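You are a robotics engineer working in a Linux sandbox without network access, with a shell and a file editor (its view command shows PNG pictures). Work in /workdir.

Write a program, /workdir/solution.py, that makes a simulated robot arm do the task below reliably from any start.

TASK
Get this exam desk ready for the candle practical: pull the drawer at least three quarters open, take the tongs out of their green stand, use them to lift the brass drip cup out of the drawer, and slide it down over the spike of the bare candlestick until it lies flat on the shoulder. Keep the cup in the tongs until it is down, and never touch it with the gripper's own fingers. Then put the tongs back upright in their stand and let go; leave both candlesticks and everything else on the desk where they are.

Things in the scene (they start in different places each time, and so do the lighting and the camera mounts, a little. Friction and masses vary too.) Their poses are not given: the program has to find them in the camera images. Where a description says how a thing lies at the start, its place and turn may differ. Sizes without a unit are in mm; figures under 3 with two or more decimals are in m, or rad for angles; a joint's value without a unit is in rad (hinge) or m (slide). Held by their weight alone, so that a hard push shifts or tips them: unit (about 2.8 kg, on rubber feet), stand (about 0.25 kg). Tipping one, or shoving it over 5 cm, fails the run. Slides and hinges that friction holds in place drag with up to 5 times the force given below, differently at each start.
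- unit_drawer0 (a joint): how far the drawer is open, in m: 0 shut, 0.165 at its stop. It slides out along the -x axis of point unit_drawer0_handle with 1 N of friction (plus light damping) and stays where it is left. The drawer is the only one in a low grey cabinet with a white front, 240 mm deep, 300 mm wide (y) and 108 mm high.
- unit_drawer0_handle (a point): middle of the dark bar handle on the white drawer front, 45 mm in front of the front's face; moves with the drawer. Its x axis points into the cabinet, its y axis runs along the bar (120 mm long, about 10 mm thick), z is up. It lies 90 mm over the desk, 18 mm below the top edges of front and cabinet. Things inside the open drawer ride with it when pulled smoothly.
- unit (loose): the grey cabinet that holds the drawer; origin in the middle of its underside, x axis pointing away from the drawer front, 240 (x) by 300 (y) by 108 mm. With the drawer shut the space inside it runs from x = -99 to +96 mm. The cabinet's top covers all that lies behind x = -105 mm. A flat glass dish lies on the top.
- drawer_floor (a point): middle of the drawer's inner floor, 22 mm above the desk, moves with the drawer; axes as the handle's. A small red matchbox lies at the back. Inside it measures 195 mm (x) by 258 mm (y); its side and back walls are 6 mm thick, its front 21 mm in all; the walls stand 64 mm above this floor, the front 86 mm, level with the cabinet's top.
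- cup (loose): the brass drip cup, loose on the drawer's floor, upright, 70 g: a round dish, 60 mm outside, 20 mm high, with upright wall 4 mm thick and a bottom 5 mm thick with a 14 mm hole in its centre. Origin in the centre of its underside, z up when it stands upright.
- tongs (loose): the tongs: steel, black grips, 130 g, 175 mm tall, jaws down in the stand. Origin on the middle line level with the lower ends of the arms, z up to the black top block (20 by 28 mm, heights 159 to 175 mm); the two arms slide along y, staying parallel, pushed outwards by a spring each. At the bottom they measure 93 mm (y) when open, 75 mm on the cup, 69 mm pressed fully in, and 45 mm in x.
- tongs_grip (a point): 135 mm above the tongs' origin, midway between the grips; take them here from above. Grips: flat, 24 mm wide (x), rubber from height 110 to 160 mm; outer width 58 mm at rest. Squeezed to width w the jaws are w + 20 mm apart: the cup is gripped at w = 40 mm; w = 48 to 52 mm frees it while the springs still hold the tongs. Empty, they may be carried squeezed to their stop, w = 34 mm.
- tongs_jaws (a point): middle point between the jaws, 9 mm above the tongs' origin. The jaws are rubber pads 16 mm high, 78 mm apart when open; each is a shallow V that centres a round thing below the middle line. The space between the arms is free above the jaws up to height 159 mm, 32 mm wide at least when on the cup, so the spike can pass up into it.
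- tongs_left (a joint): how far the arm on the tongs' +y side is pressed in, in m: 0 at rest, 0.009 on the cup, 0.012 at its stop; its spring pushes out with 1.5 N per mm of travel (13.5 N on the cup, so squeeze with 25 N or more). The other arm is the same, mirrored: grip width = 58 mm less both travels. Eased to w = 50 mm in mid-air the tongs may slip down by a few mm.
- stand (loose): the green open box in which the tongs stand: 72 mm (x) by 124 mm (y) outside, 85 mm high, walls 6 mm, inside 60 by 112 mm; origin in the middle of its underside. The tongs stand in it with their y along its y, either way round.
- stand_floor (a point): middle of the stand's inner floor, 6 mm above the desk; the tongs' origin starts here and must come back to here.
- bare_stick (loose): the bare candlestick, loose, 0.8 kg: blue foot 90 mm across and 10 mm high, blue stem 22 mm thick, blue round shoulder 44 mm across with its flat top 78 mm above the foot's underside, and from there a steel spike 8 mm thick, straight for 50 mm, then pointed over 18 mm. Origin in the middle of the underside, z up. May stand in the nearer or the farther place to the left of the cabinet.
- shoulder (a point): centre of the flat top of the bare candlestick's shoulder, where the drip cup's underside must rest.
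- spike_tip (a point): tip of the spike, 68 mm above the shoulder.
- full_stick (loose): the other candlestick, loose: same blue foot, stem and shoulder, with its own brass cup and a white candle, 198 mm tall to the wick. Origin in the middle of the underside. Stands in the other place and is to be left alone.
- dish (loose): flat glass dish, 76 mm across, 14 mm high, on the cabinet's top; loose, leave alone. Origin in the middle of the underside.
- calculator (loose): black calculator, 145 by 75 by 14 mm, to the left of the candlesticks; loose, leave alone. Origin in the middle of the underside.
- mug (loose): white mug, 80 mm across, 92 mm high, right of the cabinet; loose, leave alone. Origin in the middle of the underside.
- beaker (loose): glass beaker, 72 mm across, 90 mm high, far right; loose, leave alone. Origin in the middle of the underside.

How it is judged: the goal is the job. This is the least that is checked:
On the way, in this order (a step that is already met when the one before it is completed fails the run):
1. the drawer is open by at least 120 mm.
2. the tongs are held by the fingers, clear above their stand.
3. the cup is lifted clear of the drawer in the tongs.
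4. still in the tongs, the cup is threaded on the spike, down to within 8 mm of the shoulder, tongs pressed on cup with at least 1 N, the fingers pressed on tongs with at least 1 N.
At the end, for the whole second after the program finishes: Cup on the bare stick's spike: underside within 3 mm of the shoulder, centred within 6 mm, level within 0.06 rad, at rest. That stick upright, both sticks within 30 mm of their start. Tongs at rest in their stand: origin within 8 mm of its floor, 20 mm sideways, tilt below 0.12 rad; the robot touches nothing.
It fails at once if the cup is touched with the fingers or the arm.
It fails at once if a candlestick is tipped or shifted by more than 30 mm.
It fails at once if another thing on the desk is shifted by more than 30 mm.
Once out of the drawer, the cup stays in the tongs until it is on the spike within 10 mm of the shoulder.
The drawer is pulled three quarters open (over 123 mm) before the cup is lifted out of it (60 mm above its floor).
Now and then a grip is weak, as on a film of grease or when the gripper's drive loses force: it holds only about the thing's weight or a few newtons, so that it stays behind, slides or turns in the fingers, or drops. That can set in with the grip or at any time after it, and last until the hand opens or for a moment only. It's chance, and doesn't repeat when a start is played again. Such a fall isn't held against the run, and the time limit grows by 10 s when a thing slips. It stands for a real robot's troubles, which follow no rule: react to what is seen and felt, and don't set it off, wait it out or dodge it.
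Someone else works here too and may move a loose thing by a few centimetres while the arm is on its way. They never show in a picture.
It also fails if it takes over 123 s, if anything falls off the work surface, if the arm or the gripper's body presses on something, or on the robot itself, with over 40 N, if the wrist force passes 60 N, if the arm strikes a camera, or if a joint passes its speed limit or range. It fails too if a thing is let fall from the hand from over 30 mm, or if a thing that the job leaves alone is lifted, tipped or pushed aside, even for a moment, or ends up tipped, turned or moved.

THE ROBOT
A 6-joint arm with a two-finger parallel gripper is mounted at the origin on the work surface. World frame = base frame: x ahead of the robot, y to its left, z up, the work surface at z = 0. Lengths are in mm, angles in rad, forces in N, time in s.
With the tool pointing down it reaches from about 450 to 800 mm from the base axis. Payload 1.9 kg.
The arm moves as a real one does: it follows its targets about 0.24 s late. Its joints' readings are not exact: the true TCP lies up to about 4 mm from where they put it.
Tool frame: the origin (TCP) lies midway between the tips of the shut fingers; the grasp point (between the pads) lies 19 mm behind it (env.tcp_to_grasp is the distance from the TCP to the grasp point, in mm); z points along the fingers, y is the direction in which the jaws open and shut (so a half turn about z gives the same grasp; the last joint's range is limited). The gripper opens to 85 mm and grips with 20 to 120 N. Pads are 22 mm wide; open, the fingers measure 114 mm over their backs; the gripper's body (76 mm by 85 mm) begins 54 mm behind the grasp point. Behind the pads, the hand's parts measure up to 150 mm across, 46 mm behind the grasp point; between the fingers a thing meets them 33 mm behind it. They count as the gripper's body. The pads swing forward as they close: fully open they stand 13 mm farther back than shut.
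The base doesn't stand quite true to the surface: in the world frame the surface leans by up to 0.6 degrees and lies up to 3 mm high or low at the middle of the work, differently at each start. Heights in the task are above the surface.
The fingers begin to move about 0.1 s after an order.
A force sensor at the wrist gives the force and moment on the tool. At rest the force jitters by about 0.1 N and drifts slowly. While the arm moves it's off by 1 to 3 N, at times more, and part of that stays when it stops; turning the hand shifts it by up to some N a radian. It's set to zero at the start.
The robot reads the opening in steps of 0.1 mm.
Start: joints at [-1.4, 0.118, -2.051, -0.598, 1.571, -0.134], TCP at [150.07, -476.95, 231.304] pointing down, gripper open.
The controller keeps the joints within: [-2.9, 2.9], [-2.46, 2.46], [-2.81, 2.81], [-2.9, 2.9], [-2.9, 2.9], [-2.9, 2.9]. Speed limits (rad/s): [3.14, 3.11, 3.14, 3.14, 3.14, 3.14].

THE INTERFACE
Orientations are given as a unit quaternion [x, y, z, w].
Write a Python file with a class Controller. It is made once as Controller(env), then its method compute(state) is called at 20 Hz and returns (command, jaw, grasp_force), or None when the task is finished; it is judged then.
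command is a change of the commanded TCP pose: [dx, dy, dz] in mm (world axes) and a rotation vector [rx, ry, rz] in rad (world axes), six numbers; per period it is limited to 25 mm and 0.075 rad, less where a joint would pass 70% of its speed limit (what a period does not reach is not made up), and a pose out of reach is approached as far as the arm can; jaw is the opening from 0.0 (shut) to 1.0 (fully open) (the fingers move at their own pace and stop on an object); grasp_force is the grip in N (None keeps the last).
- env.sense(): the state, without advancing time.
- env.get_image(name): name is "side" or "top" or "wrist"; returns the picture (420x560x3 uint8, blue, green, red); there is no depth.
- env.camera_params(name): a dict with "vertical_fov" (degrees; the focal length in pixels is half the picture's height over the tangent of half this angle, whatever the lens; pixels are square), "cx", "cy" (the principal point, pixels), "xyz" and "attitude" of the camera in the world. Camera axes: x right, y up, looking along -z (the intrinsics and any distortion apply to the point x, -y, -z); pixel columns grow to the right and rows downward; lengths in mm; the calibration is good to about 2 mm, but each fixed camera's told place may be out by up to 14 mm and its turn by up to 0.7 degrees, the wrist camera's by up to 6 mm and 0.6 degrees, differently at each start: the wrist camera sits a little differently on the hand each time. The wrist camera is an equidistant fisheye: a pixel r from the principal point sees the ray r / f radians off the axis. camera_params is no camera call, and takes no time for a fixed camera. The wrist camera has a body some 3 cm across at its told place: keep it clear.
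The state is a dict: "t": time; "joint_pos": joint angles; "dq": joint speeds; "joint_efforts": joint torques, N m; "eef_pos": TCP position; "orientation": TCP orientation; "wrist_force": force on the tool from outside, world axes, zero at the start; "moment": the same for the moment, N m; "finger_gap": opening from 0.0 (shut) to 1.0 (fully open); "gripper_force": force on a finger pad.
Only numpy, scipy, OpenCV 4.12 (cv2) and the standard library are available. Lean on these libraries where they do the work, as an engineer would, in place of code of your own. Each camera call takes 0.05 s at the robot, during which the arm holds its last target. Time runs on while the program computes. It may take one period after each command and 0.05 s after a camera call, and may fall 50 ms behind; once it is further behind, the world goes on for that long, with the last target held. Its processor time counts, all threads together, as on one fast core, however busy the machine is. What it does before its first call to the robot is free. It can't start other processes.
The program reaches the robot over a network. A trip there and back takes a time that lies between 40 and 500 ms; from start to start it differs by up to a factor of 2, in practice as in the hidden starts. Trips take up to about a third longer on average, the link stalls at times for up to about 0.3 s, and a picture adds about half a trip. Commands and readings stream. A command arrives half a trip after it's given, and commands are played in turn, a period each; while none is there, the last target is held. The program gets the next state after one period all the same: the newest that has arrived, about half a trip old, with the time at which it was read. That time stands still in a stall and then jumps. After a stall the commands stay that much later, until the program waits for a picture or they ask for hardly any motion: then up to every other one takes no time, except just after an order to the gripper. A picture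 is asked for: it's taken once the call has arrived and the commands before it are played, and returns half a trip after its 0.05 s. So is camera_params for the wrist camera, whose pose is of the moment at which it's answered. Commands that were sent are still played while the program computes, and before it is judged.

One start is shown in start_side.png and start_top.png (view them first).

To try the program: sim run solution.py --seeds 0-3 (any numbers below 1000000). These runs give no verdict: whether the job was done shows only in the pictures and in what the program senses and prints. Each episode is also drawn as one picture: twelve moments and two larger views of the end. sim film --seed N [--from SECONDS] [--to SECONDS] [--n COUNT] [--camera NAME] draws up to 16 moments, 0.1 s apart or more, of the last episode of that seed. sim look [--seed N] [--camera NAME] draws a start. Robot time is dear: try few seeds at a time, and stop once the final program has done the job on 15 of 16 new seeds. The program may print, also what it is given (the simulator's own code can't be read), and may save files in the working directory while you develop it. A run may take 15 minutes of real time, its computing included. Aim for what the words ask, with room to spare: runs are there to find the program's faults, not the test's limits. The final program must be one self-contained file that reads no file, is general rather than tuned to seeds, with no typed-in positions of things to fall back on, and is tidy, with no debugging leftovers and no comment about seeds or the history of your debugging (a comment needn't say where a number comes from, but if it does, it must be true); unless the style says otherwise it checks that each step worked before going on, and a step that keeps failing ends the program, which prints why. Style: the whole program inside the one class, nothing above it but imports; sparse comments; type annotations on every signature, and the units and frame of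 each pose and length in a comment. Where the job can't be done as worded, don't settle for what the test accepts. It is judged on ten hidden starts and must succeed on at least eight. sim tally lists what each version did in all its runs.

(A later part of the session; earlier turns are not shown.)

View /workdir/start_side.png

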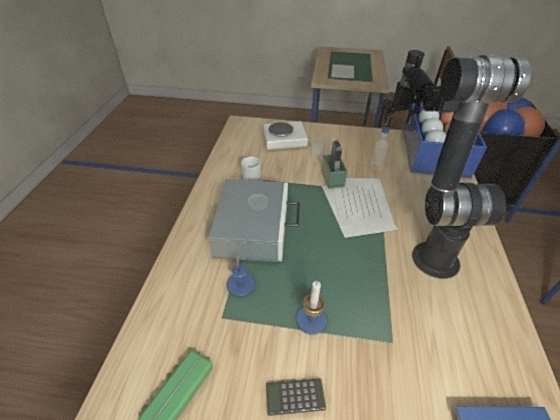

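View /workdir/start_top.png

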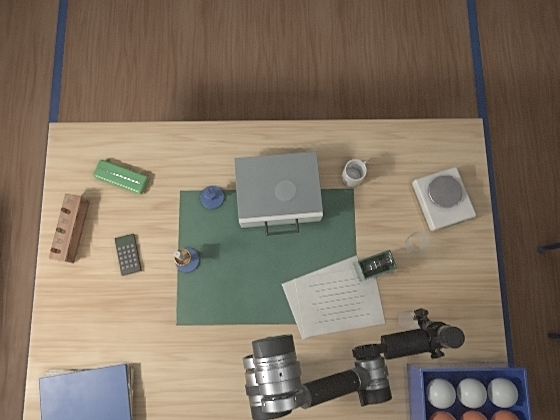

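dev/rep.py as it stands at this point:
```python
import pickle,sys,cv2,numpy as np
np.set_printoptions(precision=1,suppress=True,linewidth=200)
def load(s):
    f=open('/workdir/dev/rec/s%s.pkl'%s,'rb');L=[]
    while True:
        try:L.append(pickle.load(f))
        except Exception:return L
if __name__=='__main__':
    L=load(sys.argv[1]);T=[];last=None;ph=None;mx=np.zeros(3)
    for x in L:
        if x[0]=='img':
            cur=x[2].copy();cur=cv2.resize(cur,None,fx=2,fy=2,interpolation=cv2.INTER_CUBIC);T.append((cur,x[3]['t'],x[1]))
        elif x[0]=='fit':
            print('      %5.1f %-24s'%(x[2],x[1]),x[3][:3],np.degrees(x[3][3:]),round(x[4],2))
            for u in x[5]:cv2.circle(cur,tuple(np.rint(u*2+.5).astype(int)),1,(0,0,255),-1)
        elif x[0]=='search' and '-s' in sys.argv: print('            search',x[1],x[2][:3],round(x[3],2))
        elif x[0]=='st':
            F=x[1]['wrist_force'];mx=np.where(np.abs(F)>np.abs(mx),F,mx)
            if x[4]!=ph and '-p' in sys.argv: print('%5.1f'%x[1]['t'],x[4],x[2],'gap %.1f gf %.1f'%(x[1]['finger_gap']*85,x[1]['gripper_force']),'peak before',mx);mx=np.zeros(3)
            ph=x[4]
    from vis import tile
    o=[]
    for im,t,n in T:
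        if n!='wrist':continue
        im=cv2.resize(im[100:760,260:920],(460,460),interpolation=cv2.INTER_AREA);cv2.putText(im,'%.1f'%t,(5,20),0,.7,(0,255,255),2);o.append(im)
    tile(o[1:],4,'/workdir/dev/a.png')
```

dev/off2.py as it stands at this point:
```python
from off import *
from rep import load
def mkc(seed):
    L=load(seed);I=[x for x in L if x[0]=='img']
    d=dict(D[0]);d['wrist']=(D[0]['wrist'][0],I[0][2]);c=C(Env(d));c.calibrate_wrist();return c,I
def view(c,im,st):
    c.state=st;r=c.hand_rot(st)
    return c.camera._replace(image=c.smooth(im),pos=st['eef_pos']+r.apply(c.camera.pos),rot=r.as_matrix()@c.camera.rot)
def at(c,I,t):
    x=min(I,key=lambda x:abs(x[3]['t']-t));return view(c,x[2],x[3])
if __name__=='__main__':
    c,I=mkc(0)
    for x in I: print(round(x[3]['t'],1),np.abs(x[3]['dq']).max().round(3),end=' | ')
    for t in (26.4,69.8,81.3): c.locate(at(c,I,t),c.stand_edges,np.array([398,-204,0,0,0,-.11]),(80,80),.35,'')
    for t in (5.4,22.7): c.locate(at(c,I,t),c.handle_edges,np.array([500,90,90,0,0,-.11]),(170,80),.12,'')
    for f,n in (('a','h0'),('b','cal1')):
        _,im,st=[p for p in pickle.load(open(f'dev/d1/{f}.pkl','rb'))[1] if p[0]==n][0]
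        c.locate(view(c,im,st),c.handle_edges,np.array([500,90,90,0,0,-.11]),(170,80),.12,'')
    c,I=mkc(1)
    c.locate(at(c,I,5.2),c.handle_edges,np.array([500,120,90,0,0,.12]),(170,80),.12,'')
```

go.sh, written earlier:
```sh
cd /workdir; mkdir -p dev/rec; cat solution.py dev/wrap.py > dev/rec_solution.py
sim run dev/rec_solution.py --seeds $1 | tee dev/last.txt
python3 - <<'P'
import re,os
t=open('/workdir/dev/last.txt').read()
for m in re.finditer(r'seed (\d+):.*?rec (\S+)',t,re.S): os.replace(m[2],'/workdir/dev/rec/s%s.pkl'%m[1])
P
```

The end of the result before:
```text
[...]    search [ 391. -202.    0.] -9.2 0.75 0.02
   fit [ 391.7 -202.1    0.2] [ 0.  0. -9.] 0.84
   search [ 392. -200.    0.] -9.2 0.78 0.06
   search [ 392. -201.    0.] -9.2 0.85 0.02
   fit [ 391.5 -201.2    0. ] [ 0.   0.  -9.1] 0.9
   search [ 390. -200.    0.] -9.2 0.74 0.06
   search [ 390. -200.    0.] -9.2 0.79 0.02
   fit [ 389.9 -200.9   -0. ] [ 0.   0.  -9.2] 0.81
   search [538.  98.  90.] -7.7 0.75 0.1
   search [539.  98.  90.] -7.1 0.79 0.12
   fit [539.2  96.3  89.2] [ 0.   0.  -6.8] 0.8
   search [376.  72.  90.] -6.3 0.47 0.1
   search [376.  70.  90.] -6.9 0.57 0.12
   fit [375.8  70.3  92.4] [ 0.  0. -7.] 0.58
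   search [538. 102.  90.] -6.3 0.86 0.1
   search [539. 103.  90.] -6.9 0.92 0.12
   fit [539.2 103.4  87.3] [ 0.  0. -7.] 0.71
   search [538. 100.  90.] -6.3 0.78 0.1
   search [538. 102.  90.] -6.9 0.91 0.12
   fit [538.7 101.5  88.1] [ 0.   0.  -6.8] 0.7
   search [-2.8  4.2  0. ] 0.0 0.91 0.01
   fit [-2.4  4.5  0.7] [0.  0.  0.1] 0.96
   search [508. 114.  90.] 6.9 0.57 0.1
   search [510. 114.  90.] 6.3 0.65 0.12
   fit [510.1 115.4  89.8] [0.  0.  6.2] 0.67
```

```bash
cd /workdir; python3 - <<'E'
import sys;sys.path.insert(0,'dev')
from rep import *
np.set_printoptions(precision=2)
for x in load(0):
    if x[0]=='st' and (68<x[1]['t']<70.5): print(round(x[1]['t'],2),x[1]['dq'],x[1]['wrist_force'],round(x[1]['gripper_force'],1),round(x[1]['finger_gap']*85,1))
E
bash dev/go.sh 1-4
```

```text
68.03 [-0.02  0.05 -0.16 -0.25  0.01  0.08] [-1.68 -0.97 -0.06] 14.8 37.3
68.08 [-0.01  0.06 -0.27 -0.31 -0.01  0.01] [-1.32 -0.71 -0.81] 14.9 37.3
68.12 [-0.01  0.07 -0.32 -0.35 -0.04  0.06] [-0.95 -0.66 -0.6 ] 15.1 37.3
68.17 [-0.01  0.08 -0.37 -0.44 -0.02  0.09] [-2.36 -0.32 -0.36] 14.9 37.3
68.23 [-0.    0.11 -0.41 -0.51  0.   -0.07] [-3.   -0.97 -1.05] 15.1 37.3
68.28 [-0.    0.13 -0.44 -0.57 -0.   -0.01] [-2.07 -1.14 -1.37] 15.1 37.3
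68.34 [-0.    0.15 -0.46 -0.6  -0.02 -0.06] [-1.95 -0.64 -1.57] 14.9 37.3
68.39 [ 0.    0.17 -0.46 -0.62 -0.02 -0.09] [-1.28 -0.02 -1.57] 15.0 37.3
68.41 [-0.    0.17 -0.46 -0.62 -0.01 -0.08] [-1.38 -0.48 -2.51] 15.0 37.3
68.46 [-0.    0.19 -0.45 -0.62 -0.   -0.05] [-2.52 -0.62 -1.  ] 15.1 37.3
68.51 [ 0.    0.19 -0.41 -0.59 -0.03  0.01] [ 0.15 -0.29  0.08] 15.1 37.3
68.56 [ 0.    0.19 -0.38 -0.54 -0.04  0.07] [-0.14 -0.53 -1.37] 15.0 37.3
68.63 [-0.    0.16 -0.3  -0.45 -0.   -0.08] [-1.36 -0.62 -1.91] 15.1 37.3
68.68 [ 0.    0.13 -0.24 -0.36 -0.   -0.03] [-0.77 -0.17 -1.83] 15.1 37.3
69.19 [ 0.    0.01 -0.01 -0.01  0.   -0.07] [-1.77 -0.74 -1.25] 15.1 37.3
69.2 [-0.    0.   -0.01 -0.01  0.01  0.07] [-1.95 -0.85 -1.35] 14.8 37.3
69.22 [-0.    0.   -0.01 -0.    0.   -0.03] [-1.41 -0.79 -1.42] 15.1 37.3
69.28 [ 0.    0.   -0.    0.01 -0.04  0.05] [-0.78  0.26 -1.03] 15.1 37.3
69.93 [-0. -0. -0. -0.  0.  0.] [-1.67  0.33 -0.73] 14.9 37.3
69.98 [-0.   -0.   -0.   -0.01  0.02 -0.07] [-0.84 -0.77 -1.64] 14.9 37.3
70.01 [ 0.   -0.    0.    0.01 -0.02  0.09] [-1.47  0.14 -0.86] 15.0 37.3
70.06 [ 0.    0.   -0.   -0.    0.01  0.07] [-1.68 -0.4  -1.35] 14.8 37.3
70.14 [ 0.   -0.    0.    0.01 -0.02 -0.05] [-0.79 -0.27 -1.15] 14.9 37.3
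70.19 [-0.    0.    0.   -0.    0.02 -0.09] [-0.42 -0.9  -1.39] 15.0 37.3
70.23 [-0.    0.   -0.    0.    0.01  0.07] [-1.88 -0.79 -1.22] 14.8 37.3
70.28 [-0.   -0.    0.    0.   -0.   -0.01] [-1.56  0.06 -0.94] 14.9 37.3
70.33 [ 0.01 -0.    0.    0.02 -0.05  0.06] [-0.72  0.18 -0.91] 15.1 37.3
70.38 [ 0.    0.   -0.    0.   -0.01  0.16] [-2.12 -0.41 -0.82] 14.9 37.3
70.43 [ 0.04  0.    0.    0.   -0.01  0.03] [-1.72 -0.8  -1.75] 15.1 37.3
70.48 [ 0.06 -0.02  0.    0.05 -0.05  0.09] [-0.41  1.17 -1.03] 15.1 37.3
seed 1: ran (72.76 s, 1.55 s of it while the program computed)
  peaks (forces smoothed over 0.04 s; joint_speed as a share of its limit): {'wrist_N': 17.76, 'joint_speed': 0.39}
  printed:
    rec /workdir/dev/rec/14272863425.pkl
    38.2 s, deliver_cup: the jaws did not reach the floor under the cup
    49.1 s, deliver_cup: the jaws did not reach the floor under the cup
    60.2 s, deliver_cup: the jaws did not reach the floor under the cup
    71.2 s, deliver_cup: the jaws did not reach the floor under the cup
    Giving up: it keeps failing in deliver_cup: the jaws did not reach the floor under the cup
seed 2: ran (70.16 s, 1.68 s of it while the program computed)
  peaks (forces smoothed over 0.04 s; joint_speed as a share of its limit): {'wrist_N': 15.74, 'joint_speed': 0.39}
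  printed:
    rec /workdir/dev/rec/14272964224.pkl
    Done: the cup lies on the shoulder and the tongs are in their stand.
seed 3: ran (67.86 s, 1.72 s of it while the program computed)
  peaks (forces smoothed over 0.04 s; joint_speed as a share of its limit): {'wrist_N': 17.28, 'joint_speed': 0.41}
  printed:
    rec /workdir/dev/rec/14273006434.pkl
    Done: the cup lies on the shoulder and the tongs are in their stand.
seed 4: ran (67.24 s, 1.68 s of it while the program computed)
  peaks (forces smoothed over 0.04 s; joint_speed as a share of its limit): {'wrist_N': 17.78, 'joint_speed': 0.41}
  printed:
    rec /workdir/dev/rec/14273003194.pkl
    Done: the cup lies on the shoulder and the tongs are in their stand.
seed 1 drawn, picture: /workdir/pics/film_23_1.png
seed 2 drawn, picture: /workdir/pics/film_23_2.png
seed 3 drawn, picture: /workdir/pics/film_23_3.png
seed 4 drawn, picture: /workdir/pics/film_23_4.png
4 run
```

```bash
cd /workdir; python3 dev/rep.py 1 -p | head -60; for s in 2 3 4; do echo; python3 dev/rep.py $s -p | grep -E "^      |hold \[.*gap (8|9)\.|take_cup/move|thread_cup/hold|set_tongs_down/hold"; done; python3 dev/rep.py 1 >/dev/null
```

View /workdir/dev/a.png

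```text
  0.0 survey/hold [ 150.  -476.7  230.8] gap 85.0 gf 0.0 peak before [0. 0. 0.]
        0.0 calibrate_wrist          [-2.4  4.5  0.7] [0.  0.  0.1] 0.96
  0.0 open_drawer/inspect_drawer/move [ 150.3 -476.2  230.8] gap 85.0 gf 0.0 peak before [0. 0. 0.]
  4.3 open_drawer/inspect_drawer/look/hold [495.2 117.6 215. ] gap 85.0 gf 0.0 peak before [-3.1  2.4 -3.1]
        5.1 locate:the handle        [511.2 104.8  92.9] [0.  0.  6.3] 0.63
  4.7 open_drawer/pull_drawer/move [495.2 117.6 214.8] gap 85.0 gf 0.0 peak before [1.4 2.1 2. ]
  7.3 open_drawer/pull_drawer/hold [508.3 104.5 117.9] gap 28.0 gf 0.0 peak before [-1.3  2.1  1.8]
  7.6 open_drawer/pull_drawer/lower [508.3 104.5 116.2] gap 28.0 gf 0.0 peak before [-0.7 -0.6  1.2]
  8.6 open_drawer/pull_drawer/hold [508.3 104.5  81.9] gap 28.0 gf 0.0 peak before [-0.9 -0.9  0.7]
  8.9 open_drawer/pull_drawer/set_width [508.3 104.5  81.9] gap 28.0 gf 0.0 peak before [-0.4 -0.4 -0.3]
  9.4 open_drawer/pull_drawer/set_width/hold [508.3 104.5  81.9] gap 22.5 gf 0.0 peak before [-0.5 -0.2 -0.5]
  9.9 open_drawer/pull_drawer/move [508.1 104.5  81.9] gap 8.9 gf 21.1 peak before [3.4 0.5 3.4]
 12.5 open_drawer/pull_drawer/hold [356.2  87.6  81.9] gap 8.9 gf 21.7 peak before [ 3.  -1.3 17.7]
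 13.0 open_drawer/pull_drawer/set_width [356.2  87.6  81.9] gap 8.9 gf 21.6 peak before [ 2.2 -1.2 10.3]
 13.3 open_drawer/pull_drawer/set_width/hold [356.2  87.6  81.9] gap 8.9 gf 21.6 peak before [ 1.8 -1.1  9. ]
 13.8 open_drawer/inspect_drawer/rise/move [356.2  87.6  83. ] gap 28.0 gf 0.0 peak before [ 1.8 -0.9  8.9]
 14.4 open_drawer/inspect_drawer/move [356.3  87.6 150.2] gap 28.0 gf 0.0 peak before [-0.4 -0.2 -0.5]
 16.3 open_drawer/inspect_drawer/look/hold [423.8  95.1 257.9] gap 85.0 gf 0.0 peak before [ 1.1  2.5 -2.1]
       17.2 locate:the handle        [360.1  89.8 100. ] [0.  0.  6.7] 0.83
       17.2 locate:the cabinet       [511.  102.7  92.8] [0.  0.  6.5] 0.76
 16.7 deliver_cup/take_tongs/inspect_stand/move [423.6  94.2 257.8] gap 85.0 gf 0.0 peak before [ 0.9  1.7 -0.7]
 19.3 deliver_cup/take_tongs/inspect_stand/look/hold [ 353.6 -246.4  225. ] gap 85.0 gf 0.0 peak before [1.7 2.8 1.4]
       20.2 locate:the stand         [ 391.2 -277.2    0.6] [  0.    0.  -13.6] 0.77
 19.8 deliver_cup/take_tongs/inspect_stand/move [ 354.1 -247.4  225. ] gap 85.0 gf 0.0 peak before [-1.  1. -1.]
 20.7 deliver_cup/take_tongs/inspect_stand/look/hold [ 366.9 -271.4  225.6] gap 85.0 gf 0.0 peak before [ 0.6  1.2 -0.3]
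       21.6 locate:the stand         [ 393.1 -270.7    0.9] [  0.    0.  -13.6] 0.68
       21.6 inspect_stand            [ 395.4 -271.3    6.9] [  0.    0.  -13.6] 0.57
 21.2 deliver_cup/take_tongs/move [ 367.6 -271.4  224.8] gap 85.0 gf 0.0 peak before [ 0.7  1.1 -0.4]
 23.2 deliver_cup/take_tongs/hold [ 395.4 -271.3  141.9] gap 85.0 gf 0.0 peak before [ 1.1  1.4 -1. ]
 23.5 deliver_cup/take_tongs/set_width [ 395.4 -271.3  141.9] gap 85.0 gf 0.0 peak before [0.8 1.2 0.6]
 23.6 deliver_cup/take_tongs/set_width/hold [ 395.4 -271.3  141.9] gap 85.0 gf 0.0 peak before [ 0.4  0.8 -0.2]
 23.7 deliver_cup/take_tongs/set_width [ 395.4 -271.3  141.9] gap 85.0 gf 0.0 peak before [ 0.2  0.6 -0.2]
 24.0 deliver_cup/take_tongs/squeeze/set_width [ 395.4 -271.3  142.1] gap 74.1 gf 0.0 peak before [0.7 1.  0.2]
 25.1 deliver_cup/take_tongs/squeeze/set_width/hold [ 395.4 -271.3  145.1] gap 44.4 gf 11.1 peak before [ 0.8  1.6 13. ]
 25.4 deliver_cup/take_tongs/move [ 395.4 -271.3  145.7] gap 37.4 gf 16.0 peak before [ 1.1  1.9 13.8]
 26.2 deliver_cup/take_tongs/look/hold [ 395.4 -271.3  200.1] gap 37.3 gf 15.0 peak before [ 2.1  1.5 10.7]
       27.1 measure_grip             [  -4.2   -0.1 -138.5] [0.  0.7 0. ] 0.75
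 26.7 deliver_cup/take_cup/rise_tongs/rise/move [ 395.4 -271.3  201.4] gap 37.3 gf 14.9 peak before [ 0.8  1.6 -2.4]
 27.7 deliver_cup/take_cup/carry/move [ 395.6 -270.4  273.6] gap 37.3 gf 14.9 peak before [ 1.7  1.4 -1.9]
 29.3 deliver_cup/take_cup/look/hold [471.8 103.  283.6] gap 37.3 gf 14.9 peak before [-2.3  2.3 -2.7]
       30.2 measure_grip             [  -4.8    0.4 -139. ] [0.2 0.8 0. ] 0.88
       30.2 find_cup                 [475.7  85.7  32. ] [0.  0.  6.7] 0.53
 29.8 deliver_cup/take_cup/carry/move [472.2 102.1 283.6] gap 37.3 gf 14.9 peak before [ 3.   2.4 -2.4]
 31.4 deliver_cup/take_cup/squeeze/set_width [478.6  86.2 201. ] gap 37.3 gf 15.0 peak before [ 1.6  1.7 -2.1]
 32.1 deliver_cup/take_cup/squeeze/set_width/hold [478.6  86.2 199.4] gap 42.8 gf 10.9 peak before [-1.3  1.5 -2.1]
 32.5 deliver_cup/take_cup/look/hold [478.6  86.2 199.4] gap 50.0 gf 5.7 peak before [ 0.7  1.5 -1.6]
       33.4 measure_grip             [  -4.7    0.3 -137.7] [0.2 0.7 0. ] 0.96
       33.4 find_cup                 [476.7  84.8  32. ] [0.  0.  6.7] 0.49
 32.9 deliver_cup/take_cup/carry/move [478.8  86.1 199. ] gap 50.0 gf 5.6 peak before [ 0.6  1.4 -1.4]
 33.6 deliver_cup/take_cup/lower [479.8  85.4 195.9] gap 50.0 gf 5.6 peak before [ 0.3  1.5 -1.3]
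 38.2 deliver_cup/take_cup/rise_tongs/rise/move [479.8  85.4 160.9] gap 50.0 gf 5.6 peak before [ 1.1  1.7 -1.8]
 38.9 deliver_cup/take_cup/squeeze/set_width [479.8  85.4 272.9] gap 50.0 gf 5.6 peak before [ 0.8  1.6 -3.2]
 39.6 deliver_cup/take_cup/squeeze/set_width/hold [479.8  85.4 274.4] gap 48.8 gf 6.7 peak before [ 0.9  1.9 -2.6]
 40.0 deliver_cup/take_cup/carry/move [479.4  86.2 274.9] gap 40.4 gf 12.7 peak before [ 0.6  1.5 -1.4]
 40.4 deliver_cup/take_cup/look/hold [472.3 103.1 284.4] gap 37.3 gf 15.0 peak before [ 1.2  1.6 -2. ]
       41.2 measure_grip             [  -4.5    0.4 -139.2] [0.2 0.6 0. ] 0.9
       41.2 find_cup                 [474.1  86.5  32. ] [0.  0.  6.7] 0.51
 40.8 deliver_cup/take_cup/carry/move [472.6 102.3 284.4] gap 37.3 gf 15.0 peak before [-1.2  1.1 -1.9]
 42.5 deliver_cup/take_cup/squeeze/set_width [477.1  87.  201.1] gap 37.3 gf 15.0 peak before [ 1.9  1.8 -1.9]
 43.1 deliver_cup/take_cup/squeeze/set_width/hold [477.1  87.  199.5] gap 42.0 gf 11.5 peak before [ 1.3  2.3 -2.4]

        0.0 calibrate_wrist          [-4.5 -0.4 -0.8] [ 0.   0.  -0.3] 1.0
        5.0 locate:the handle        [510.6 -73.6  90.1] [ 0.   0.  -5.4] 0.68
 12.4 open_drawer/pull_drawer/hold [355.3 -58.9  79.1] gap 8.9 gf 21.7 peak before [ 2.9  2.1 15.9]
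 13.2 open_drawer/pull_drawer/set_width/hold [355.3 -58.9  79.1] gap 8.9 gf 21.6 peak before [ 1.8 -0.3  9. ]
       17.1 locate:the handle        [354.8 -54.8  82.3] [ 0.   0.  -5.1] 0.81
       17.1 locate:the cabinet       [511.4 -69.3  86.5] [ 0.   0.  -5.3] 0.8
       20.0 locate:the stand         [ 418.4 -366.1   -4. ] [ 0.   0.  -4.7] 0.77
       20.0 inspect_stand            [ 419.7 -366.4    2. ] [ 0.   0.  -4.7] 0.65
       25.6 measure_grip             [  -2.3   -0.3 -137.8] [-0.1  0.3  0. ] 0.68
       28.6 measure_grip             [  -2.2    0.2 -137.9] [0.1 0.2 0. ] 0.95
       28.6 find_cup                 [485.3 -33.1  14.3] [ 0.   0.  -5.1] 0.92
       32.0 measure_grip             [  -2.   -0. -137.] [ 0.1 -0.1  0. ] 0.96
       32.0 find_cup                 [483.7 -35.7  14.3] [ 0.   0.  -5.1] 0.71
 34.7 deliver_cup/take_cup/move [485.9 -35.7 156.9] gap 50.0 gf 5.6 peak before [-1.3  0.7  4.8]
 36.0 deliver_cup/take_cup/move [485.9 -35.7 161.3] gap 39.1 gf 29.0 peak before [-1.2  1.  -2.1]
       37.6 measure_grip             [  -2.6   -0.4 -138. ] [-0.1  0.1  0. ] 0.84
       37.6 measure_cup              [  -0.7    0.2 -140.6] [-0.1  0.1  0. ] 0.81
       41.6 measure_grip             [  -2.4   -0.5 -138.2] [-0.1 -0.   0. ] 0.9
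       41.6 measure_cup              [  -0.8    0.4 -140.8] [-0.1 -0.   0. ] 0.76
       41.6 find_stick               [639.3 205.8  -2.6] [0. 0. 0.] 1.0
       41.6 find_stick               [639.1 206.1  -6.1] [0.5 0.1 0. ] 0.86
       43.0 measure_grip             [  -2.4   -0.4 -138.2] [-0.1 -0.   0. ] 0.9
       43.0 measure_cup              [  -0.8    0.2 -140.8] [-0.1 -0.   0. ] 0.78
       43.0 find_stick               [639.4 204.4  -4.8] [0.5 0.1 0. ] 1.0
       43.0 find_stick               [639.4 204.4  -6.4] [0.2 0.1 0. ] 0.98
       45.4 measure_grip             [  -2.4   -0.5 -138.1] [-0.1  0.   0. ] 0.84
       45.4 measure_cup              [  -0.5    0.  -140.7] [-0.1  0.   0. ] 0.77
       45.4 check_stick_unmoved      [639.2 204.2  -6.4] [0.2 0.1 0. ] 1.0
 50.4 deliver_cup/thread_cup/hold [640.  204.1 218. ] gap 39.1 gf 29.1 peak before [-1.6  1.1  3.6]
       54.2 find_cup                 [639.7 202.4  71.6] [0.2 0.1 0. ] 0.78
       59.4 measure_grip             [  -1.8   -0.5 -137.3] [-0.2  0.   0. ] 0.82
       59.4 locate:the stand         [ 418.2 -365.    -5.6] [ 0.   0.  -4.7] 0.92
 64.2 stow_tongs/put_tongs_in_stand/set_tongs_down/hold [ 420.  -365.1  139.2] gap 37.3 gf 15.1 peak before [-0.8  1.2  3.8]
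       68.6 locate:the stand         [ 418.  -364.9   -4.5] [ 0.   0.  -4.7] 0.83
       68.6 inspect_stand            [ 419.2 -365.4    1.5] [ 0.   0.  -4.7] 0.58

        0.0 calibrate_wrist          [0.3 0.3 2.3] [0.  0.  0.1] 1.0
        4.7 locate:the handle        [488.   30.5  89. ] [0.  0.  1.2] 0.66
 11.8 open_drawer/pull_drawer/hold [344.   27.5  78. ] gap 8.9 gf 21.7 peak before [  2.7 -12.2  14.2]
 12.6 open_drawer/pull_drawer/set_width/hold [344.   27.5  78. ] gap 8.9 gf 21.0 peak before [ 1.9 -8.4  0.5]
       16.4 locate:the handle        [341.9  32.1  80. ] [0.  0.  1.8] 0.86
       16.4 locate:the cabinet       [487.9  36.7  84.6] [0.  0.  1.6] 0.87
       19.4 locate:the stand         [ 431.  -288.8   -4.8] [0.  0.  9.1] 0.77
       19.4 inspect_stand            [ 431.7 -289.3    1.2] [0.  0.  9.1] 0.64
       24.9 measure_grip             [  -0.8    0.5 -138.6] [ 0.3 -0.2  0. ] 0.83
       27.8 measure_grip             [  -0.4    0.7 -138.6] [ 0.4 -0.4  0. ] 0.91
       27.8 find_cup                 [452.9  21.8  12. ] [0.  0.  1.8] 0.53
       30.9 measure_grip             [  -0.4    0.6 -137.4] [ 0.3 -0.5  0. ] 0.95
       30.9 find_cup                 [449.1  23.8  12. ] [0.  0.  1.8] 0.72
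 33.3 deliver_cup/take_cup/move [450.7  24.1 155.2] gap 50.0 gf 5.6 peak before [-0.9  0.8  2. ]
 34.7 deliver_cup/take_cup/move [450.7  24.1 159.6] gap 39.1 gf 28.5 peak before [-0.5 -0.7 -2.5]
       36.1 measure_grip             [  -0.6    0.6 -138.6] [ 0.4 -0.5  0. ] 0.87
       36.1 measure_cup              [   1.3    1.4 -141.2] [ 0.4 -0.5  0. ] 0.65
       40.0 measure_grip             [  -0.6    0.6 -138.9] [ 0.3 -0.6  0. ] 0.9
       40.0 measure_cup              [   1.3    1.1 -141.5] [ 0.3 -0.6  0. ] 0.71
       40.0 find_stick               [591.1 320.4  -5.3] [0. 0. 0.] 1.0
       40.0 find_stick               [591.1 320.7  -8.2] [-0.1 -0.1  0. ] 0.9
       41.2 measure_grip             [  -0.5    0.6 -139. ] [ 0.3 -0.6  0. ] 0.89
       41.2 measure_cup              [   1.3    1.  -141.6] [ 0.3 -0.6  0. ] 0.75
       41.2 find_stick               [591.  319.9  -6.2] [-0.1 -0.1  0. ] 1.0
       41.2 find_stick               [591.  320.1  -7.8] [-0.  -0.2  0. ] 0.87
       43.6 measure_grip             [  -0.8    0.6 -138.9] [ 0.4 -0.5  0. ] 0.89
       43.6 measure_cup              [   1.3    1.2 -141.5] [ 0.4 -0.5  0. ] 0.69
       43.6 check_stick_unmoved      [591.2 319.   -7.8] [-0.  -0.2  0. ] 1.0
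 48.6 deliver_cup/thread_cup/hold [590.8 320.1 216.7] gap 39.1 gf 28.7 peak before [-1.5 -0.7  3.1]
       52.2 find_cup                 [590.9 319.1  70.2] [-0.  -0.2  0. ] 0.68
       57.4 measure_grip             [   0.1    0.5 -138.5] [ 0.3 -0.6  0. ] 0.88
       57.4 locate:the stand         [ 430.3 -287.7   -7.1] [0.  0.  9.2] 0.91
 62.1 stow_tongs/put_tongs_in_stand/set_tongs_down/hold [ 431.7 -287.2  139.1] gap 37.3 gf 15.1 peak before [-1.4  1.1  3.9]
       66.4 locate:the stand         [ 430.5 -288.    -5.6] [0.  0.  9.1] 0.74
       66.4 inspect_stand            [ 430.  -286.9    0.4] [0.  0.  9.1] 0.56

        0.0 calibrate_wrist          [ 1.1  0.4 -4.9] [0.  0.  0.3] 1.0
        5.1 locate:the handle        [580.5 139.3  86.7] [ 0.   0.  -5.6] 0.76
 12.5 open_drawer/pull_drawer/hold [425.3 154.6  75.7] gap 9.0 gf 21.8 peak before [ 3.6 12.2 15.2]
 13.3 open_drawer/pull_drawer/set_width/hold [425.3 154.6  75.7] gap 9.0 gf 21.7 peak before [2.2 8.3 9.2]
       17.1 locate:the handle        [425.1 152.9  87.2] [ 0.   0.  -5.5] 0.78
       17.1 locate:the cabinet       [581.8 137.7  88.8] [ 0.   0.  -5.3] 0.78
       19.8 locate:the stand         [ 432.9 -171.2    2.2] [  0.    0.  -14.7] 0.91
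       19.8 inspect_stand            [ 434.8 -171.5    8.2] [  0.    0.  -14.7] 0.68
       25.2 measure_grip             [  -2.9   -0.5 -136.9] [-0.1  0.7  0. ] 0.81
       28.1 measure_grip             [  -3.    -0.  -137.2] [0.1 0.6 0. ] 0.95
       28.1 find_cup                 [550.6 125.2  19.2] [ 0.   0.  -5.5] 0.85
       31.2 measure_grip             [  -3.     0.  -135.7] [0.1 0.5 0. ] 0.95
       31.2 find_cup                 [549.7 123.7  19.2] [ 0.   0.  -5.5] 0.72
 34.1 deliver_cup/take_cup/move [551.4 123.8 159.4] gap 50.0 gf 5.4 peak before [ 1.4 -1.7  7.1]
 35.4 deliver_cup/take_cup/move [551.4 123.8 163.8] gap 39.1 gf 28.6 peak before [ 1.  -0.7 -2.2]
       36.9 measure_grip             [  -3.7    0.1 -137.2] [0.2 0.7 0. ] 0.88
       36.9 measure_cup              [  -1.8    0.8 -139.8] [0.2 0.7 0. ] 0.75
       40.6 measure_grip             [  -4.    -0.  -137.6] [0.1 0.7 0. ] 0.85
       40.6 measure_cup              [  -1.9    0.6 -140.2] [0.1 0.7 0. ] 0.66
       40.6 find_stick               [403.4 412.7  -1.7] [0. 0. 0.] 1.0
       40.6 find_stick               [403.4 412.7  -3.2] [-0.9  0.2  0. ] 0.71
       42.9 measure_grip             [  -3.8   -0.1 -137.6] [0.1 0.7 0. ] 0.89
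       42.9 measure_cup              [  -1.6    0.4 -140.2] [0.1 0.7 0. ] 0.71
       42.9 check_stick_unmoved      [403.7 411.2  -3.2] [-0.9  0.2  0. ] 1.0
 48.1 deliver_cup/thread_cup/hold [404.1 414.7 218.6] gap 39.1 gf 28.7 peak before [1.7 1.1 3.4]
       51.8 find_cup                 [403.5 413.8  74.8] [-0.9  0.2  0. ] 0.78
       56.7 measure_grip             [  -3.3   -0.2 -136.5] [0.  0.8 0. ] 0.84
       56.7 locate:the stand         [ 432.9 -170.5    2.1] [  0.    0.  -14.6] 0.87
 61.6 stow_tongs/put_tongs_in_stand/set_tongs_down/hold [ 434.3 -170.6  145.5] gap 37.3 gf 14.9 peak before [ 2.2 -1.3  4.7]
       65.8 locate:the stand         [ 432.4 -170.5    2.3] [  0.    0.  -14.7] 0.84
       65.8 inspect_stand            [ 435.8 -170.8    8.3] [  0.    0.  -14.7] 0.74
Exception ignored on flushing sys.stdout:
BrokenPipeError: [Errno 32] Broken pipe
```

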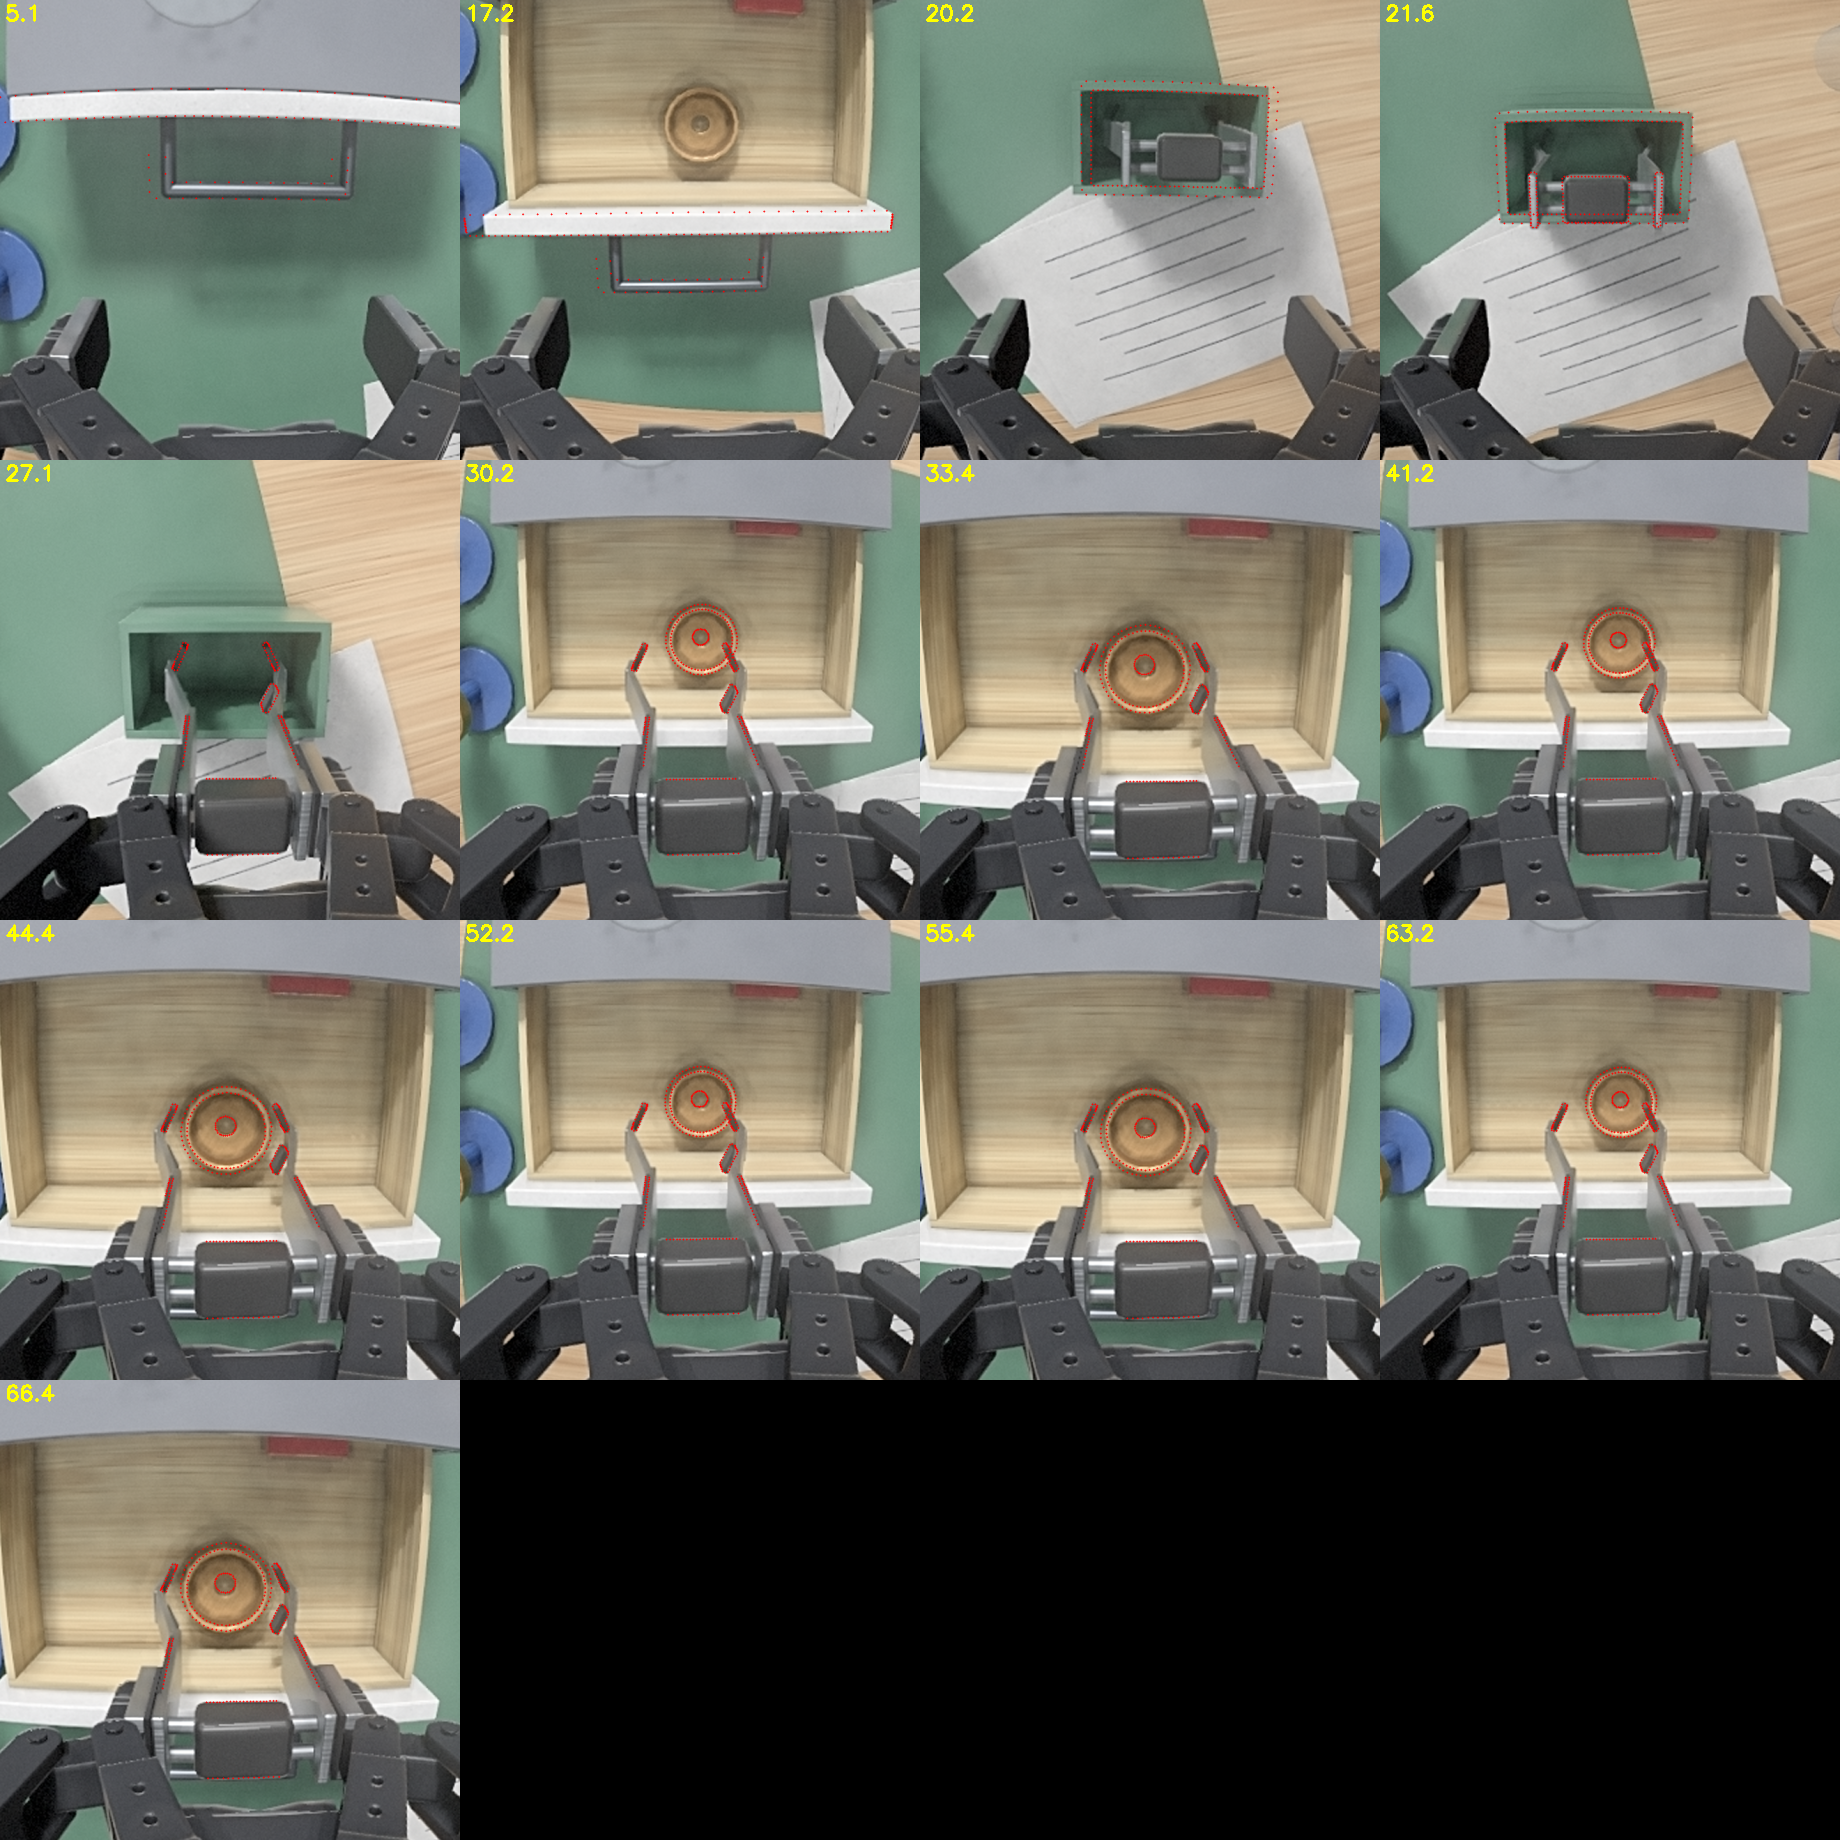

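```bash
cd /workdir; cat > dev/off3.py <<'E'
from off2 import *
C.fit=classmethod(of);C.search=classmethod(os_)
T=[]
for seed,floor in ((2,19.6),(3,17.5),(4,23.4)):
    c,I=mkc(seed);L=[x for x in load(seed) if x[0]=='fit' and 'handle' in x[1]]
    for x in L:
        v=at(c,I,x[2]);p=x[3].copy();p[2]=floor+68
        p,q=c.fit([(v,c.line([(45,120,18),(45,-120,18)],-1,5))],p,(5,0,0,0,0,.03),(8,3,2))
        def prof(a,b,n=400):
            P=np.linspace(a,b,n);g=c.sample(v.image,c.project(v,c.place(p,P))[None])[0].mean(1);return P,np.gradient(g)
        P,d=prof((52,-170,18),(52,170,18),1361);ya=P[:200][d[:200].argmax(),1];yb=P[-200:][d[-200:].argmin(),1]
        P,d=prof((52,0,18),(70,0,18),73);xb=P[d.argmin(),0]
        print(seed,x[2],'front',ya,yb,yb-ya,'back',xb,end=' ')
        p=c.shifted(p,(0,(ya+yb)/2,0))
        P,d=prof((-15,0,0),(15,0,0),121);print('bar',P[:50][d[:50].argmin(),0],P[70:][d[70:].argmax(),0],end=' ')
        P,d=prof((20,-70,0),(20,70,0),561);print('post',P[:55][d[:55].argmin(),1],P[65:130][d[65:130].argmax(),1],P[-130:-65][d[-130:-65].argmin(),1],P[-55:][d[-55:].argmax(),1])
for seed in (1,2,3,4):
    c,I=mkc(seed)
    for x in [x for x in load(seed) if x[0]=='fit' and 'the stand' in x[1]][:2]:
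        v=at(c,I,x[2]);T.append(draw(v,c.stand_edges[::3],x[3],3,(180,140),im=255*(v.image/255)**.7))
tile(T,3)
E
python3 dev/off3.py
```

View /workdir/dev/a.png

```text
2 5.0333 front -143.25 151.25 294.5 back 59.25 bar -5.5 4.75 post -60.5 -50.25 49.75 56.5
2 17.1417 front -147.0 147.25 294.25 back 60.0 bar -6.5 4.75 post -61.0 -51.5 49.25 56.5
3 4.65 front -144.0 152.5 296.5 back 59.25 bar -5.75 4.0 post -61.25 -51.5 49.5 56.5
3 16.45 front -147.0 147.25 294.25 back 59.75 bar -5.5 4.75 post -60.0 -50.5 49.75 59.0
4 5.1 front -147.0 147.0 294.0 back 58.75 bar -5.75 4.0 post -60.5 -53.75 50.249999999999986 56.5
4 17.0833 front -148.25 147.75 296.0 back 60.25 bar -6.75 3.5 post -60.5 -50.25 50.75 56.5
```

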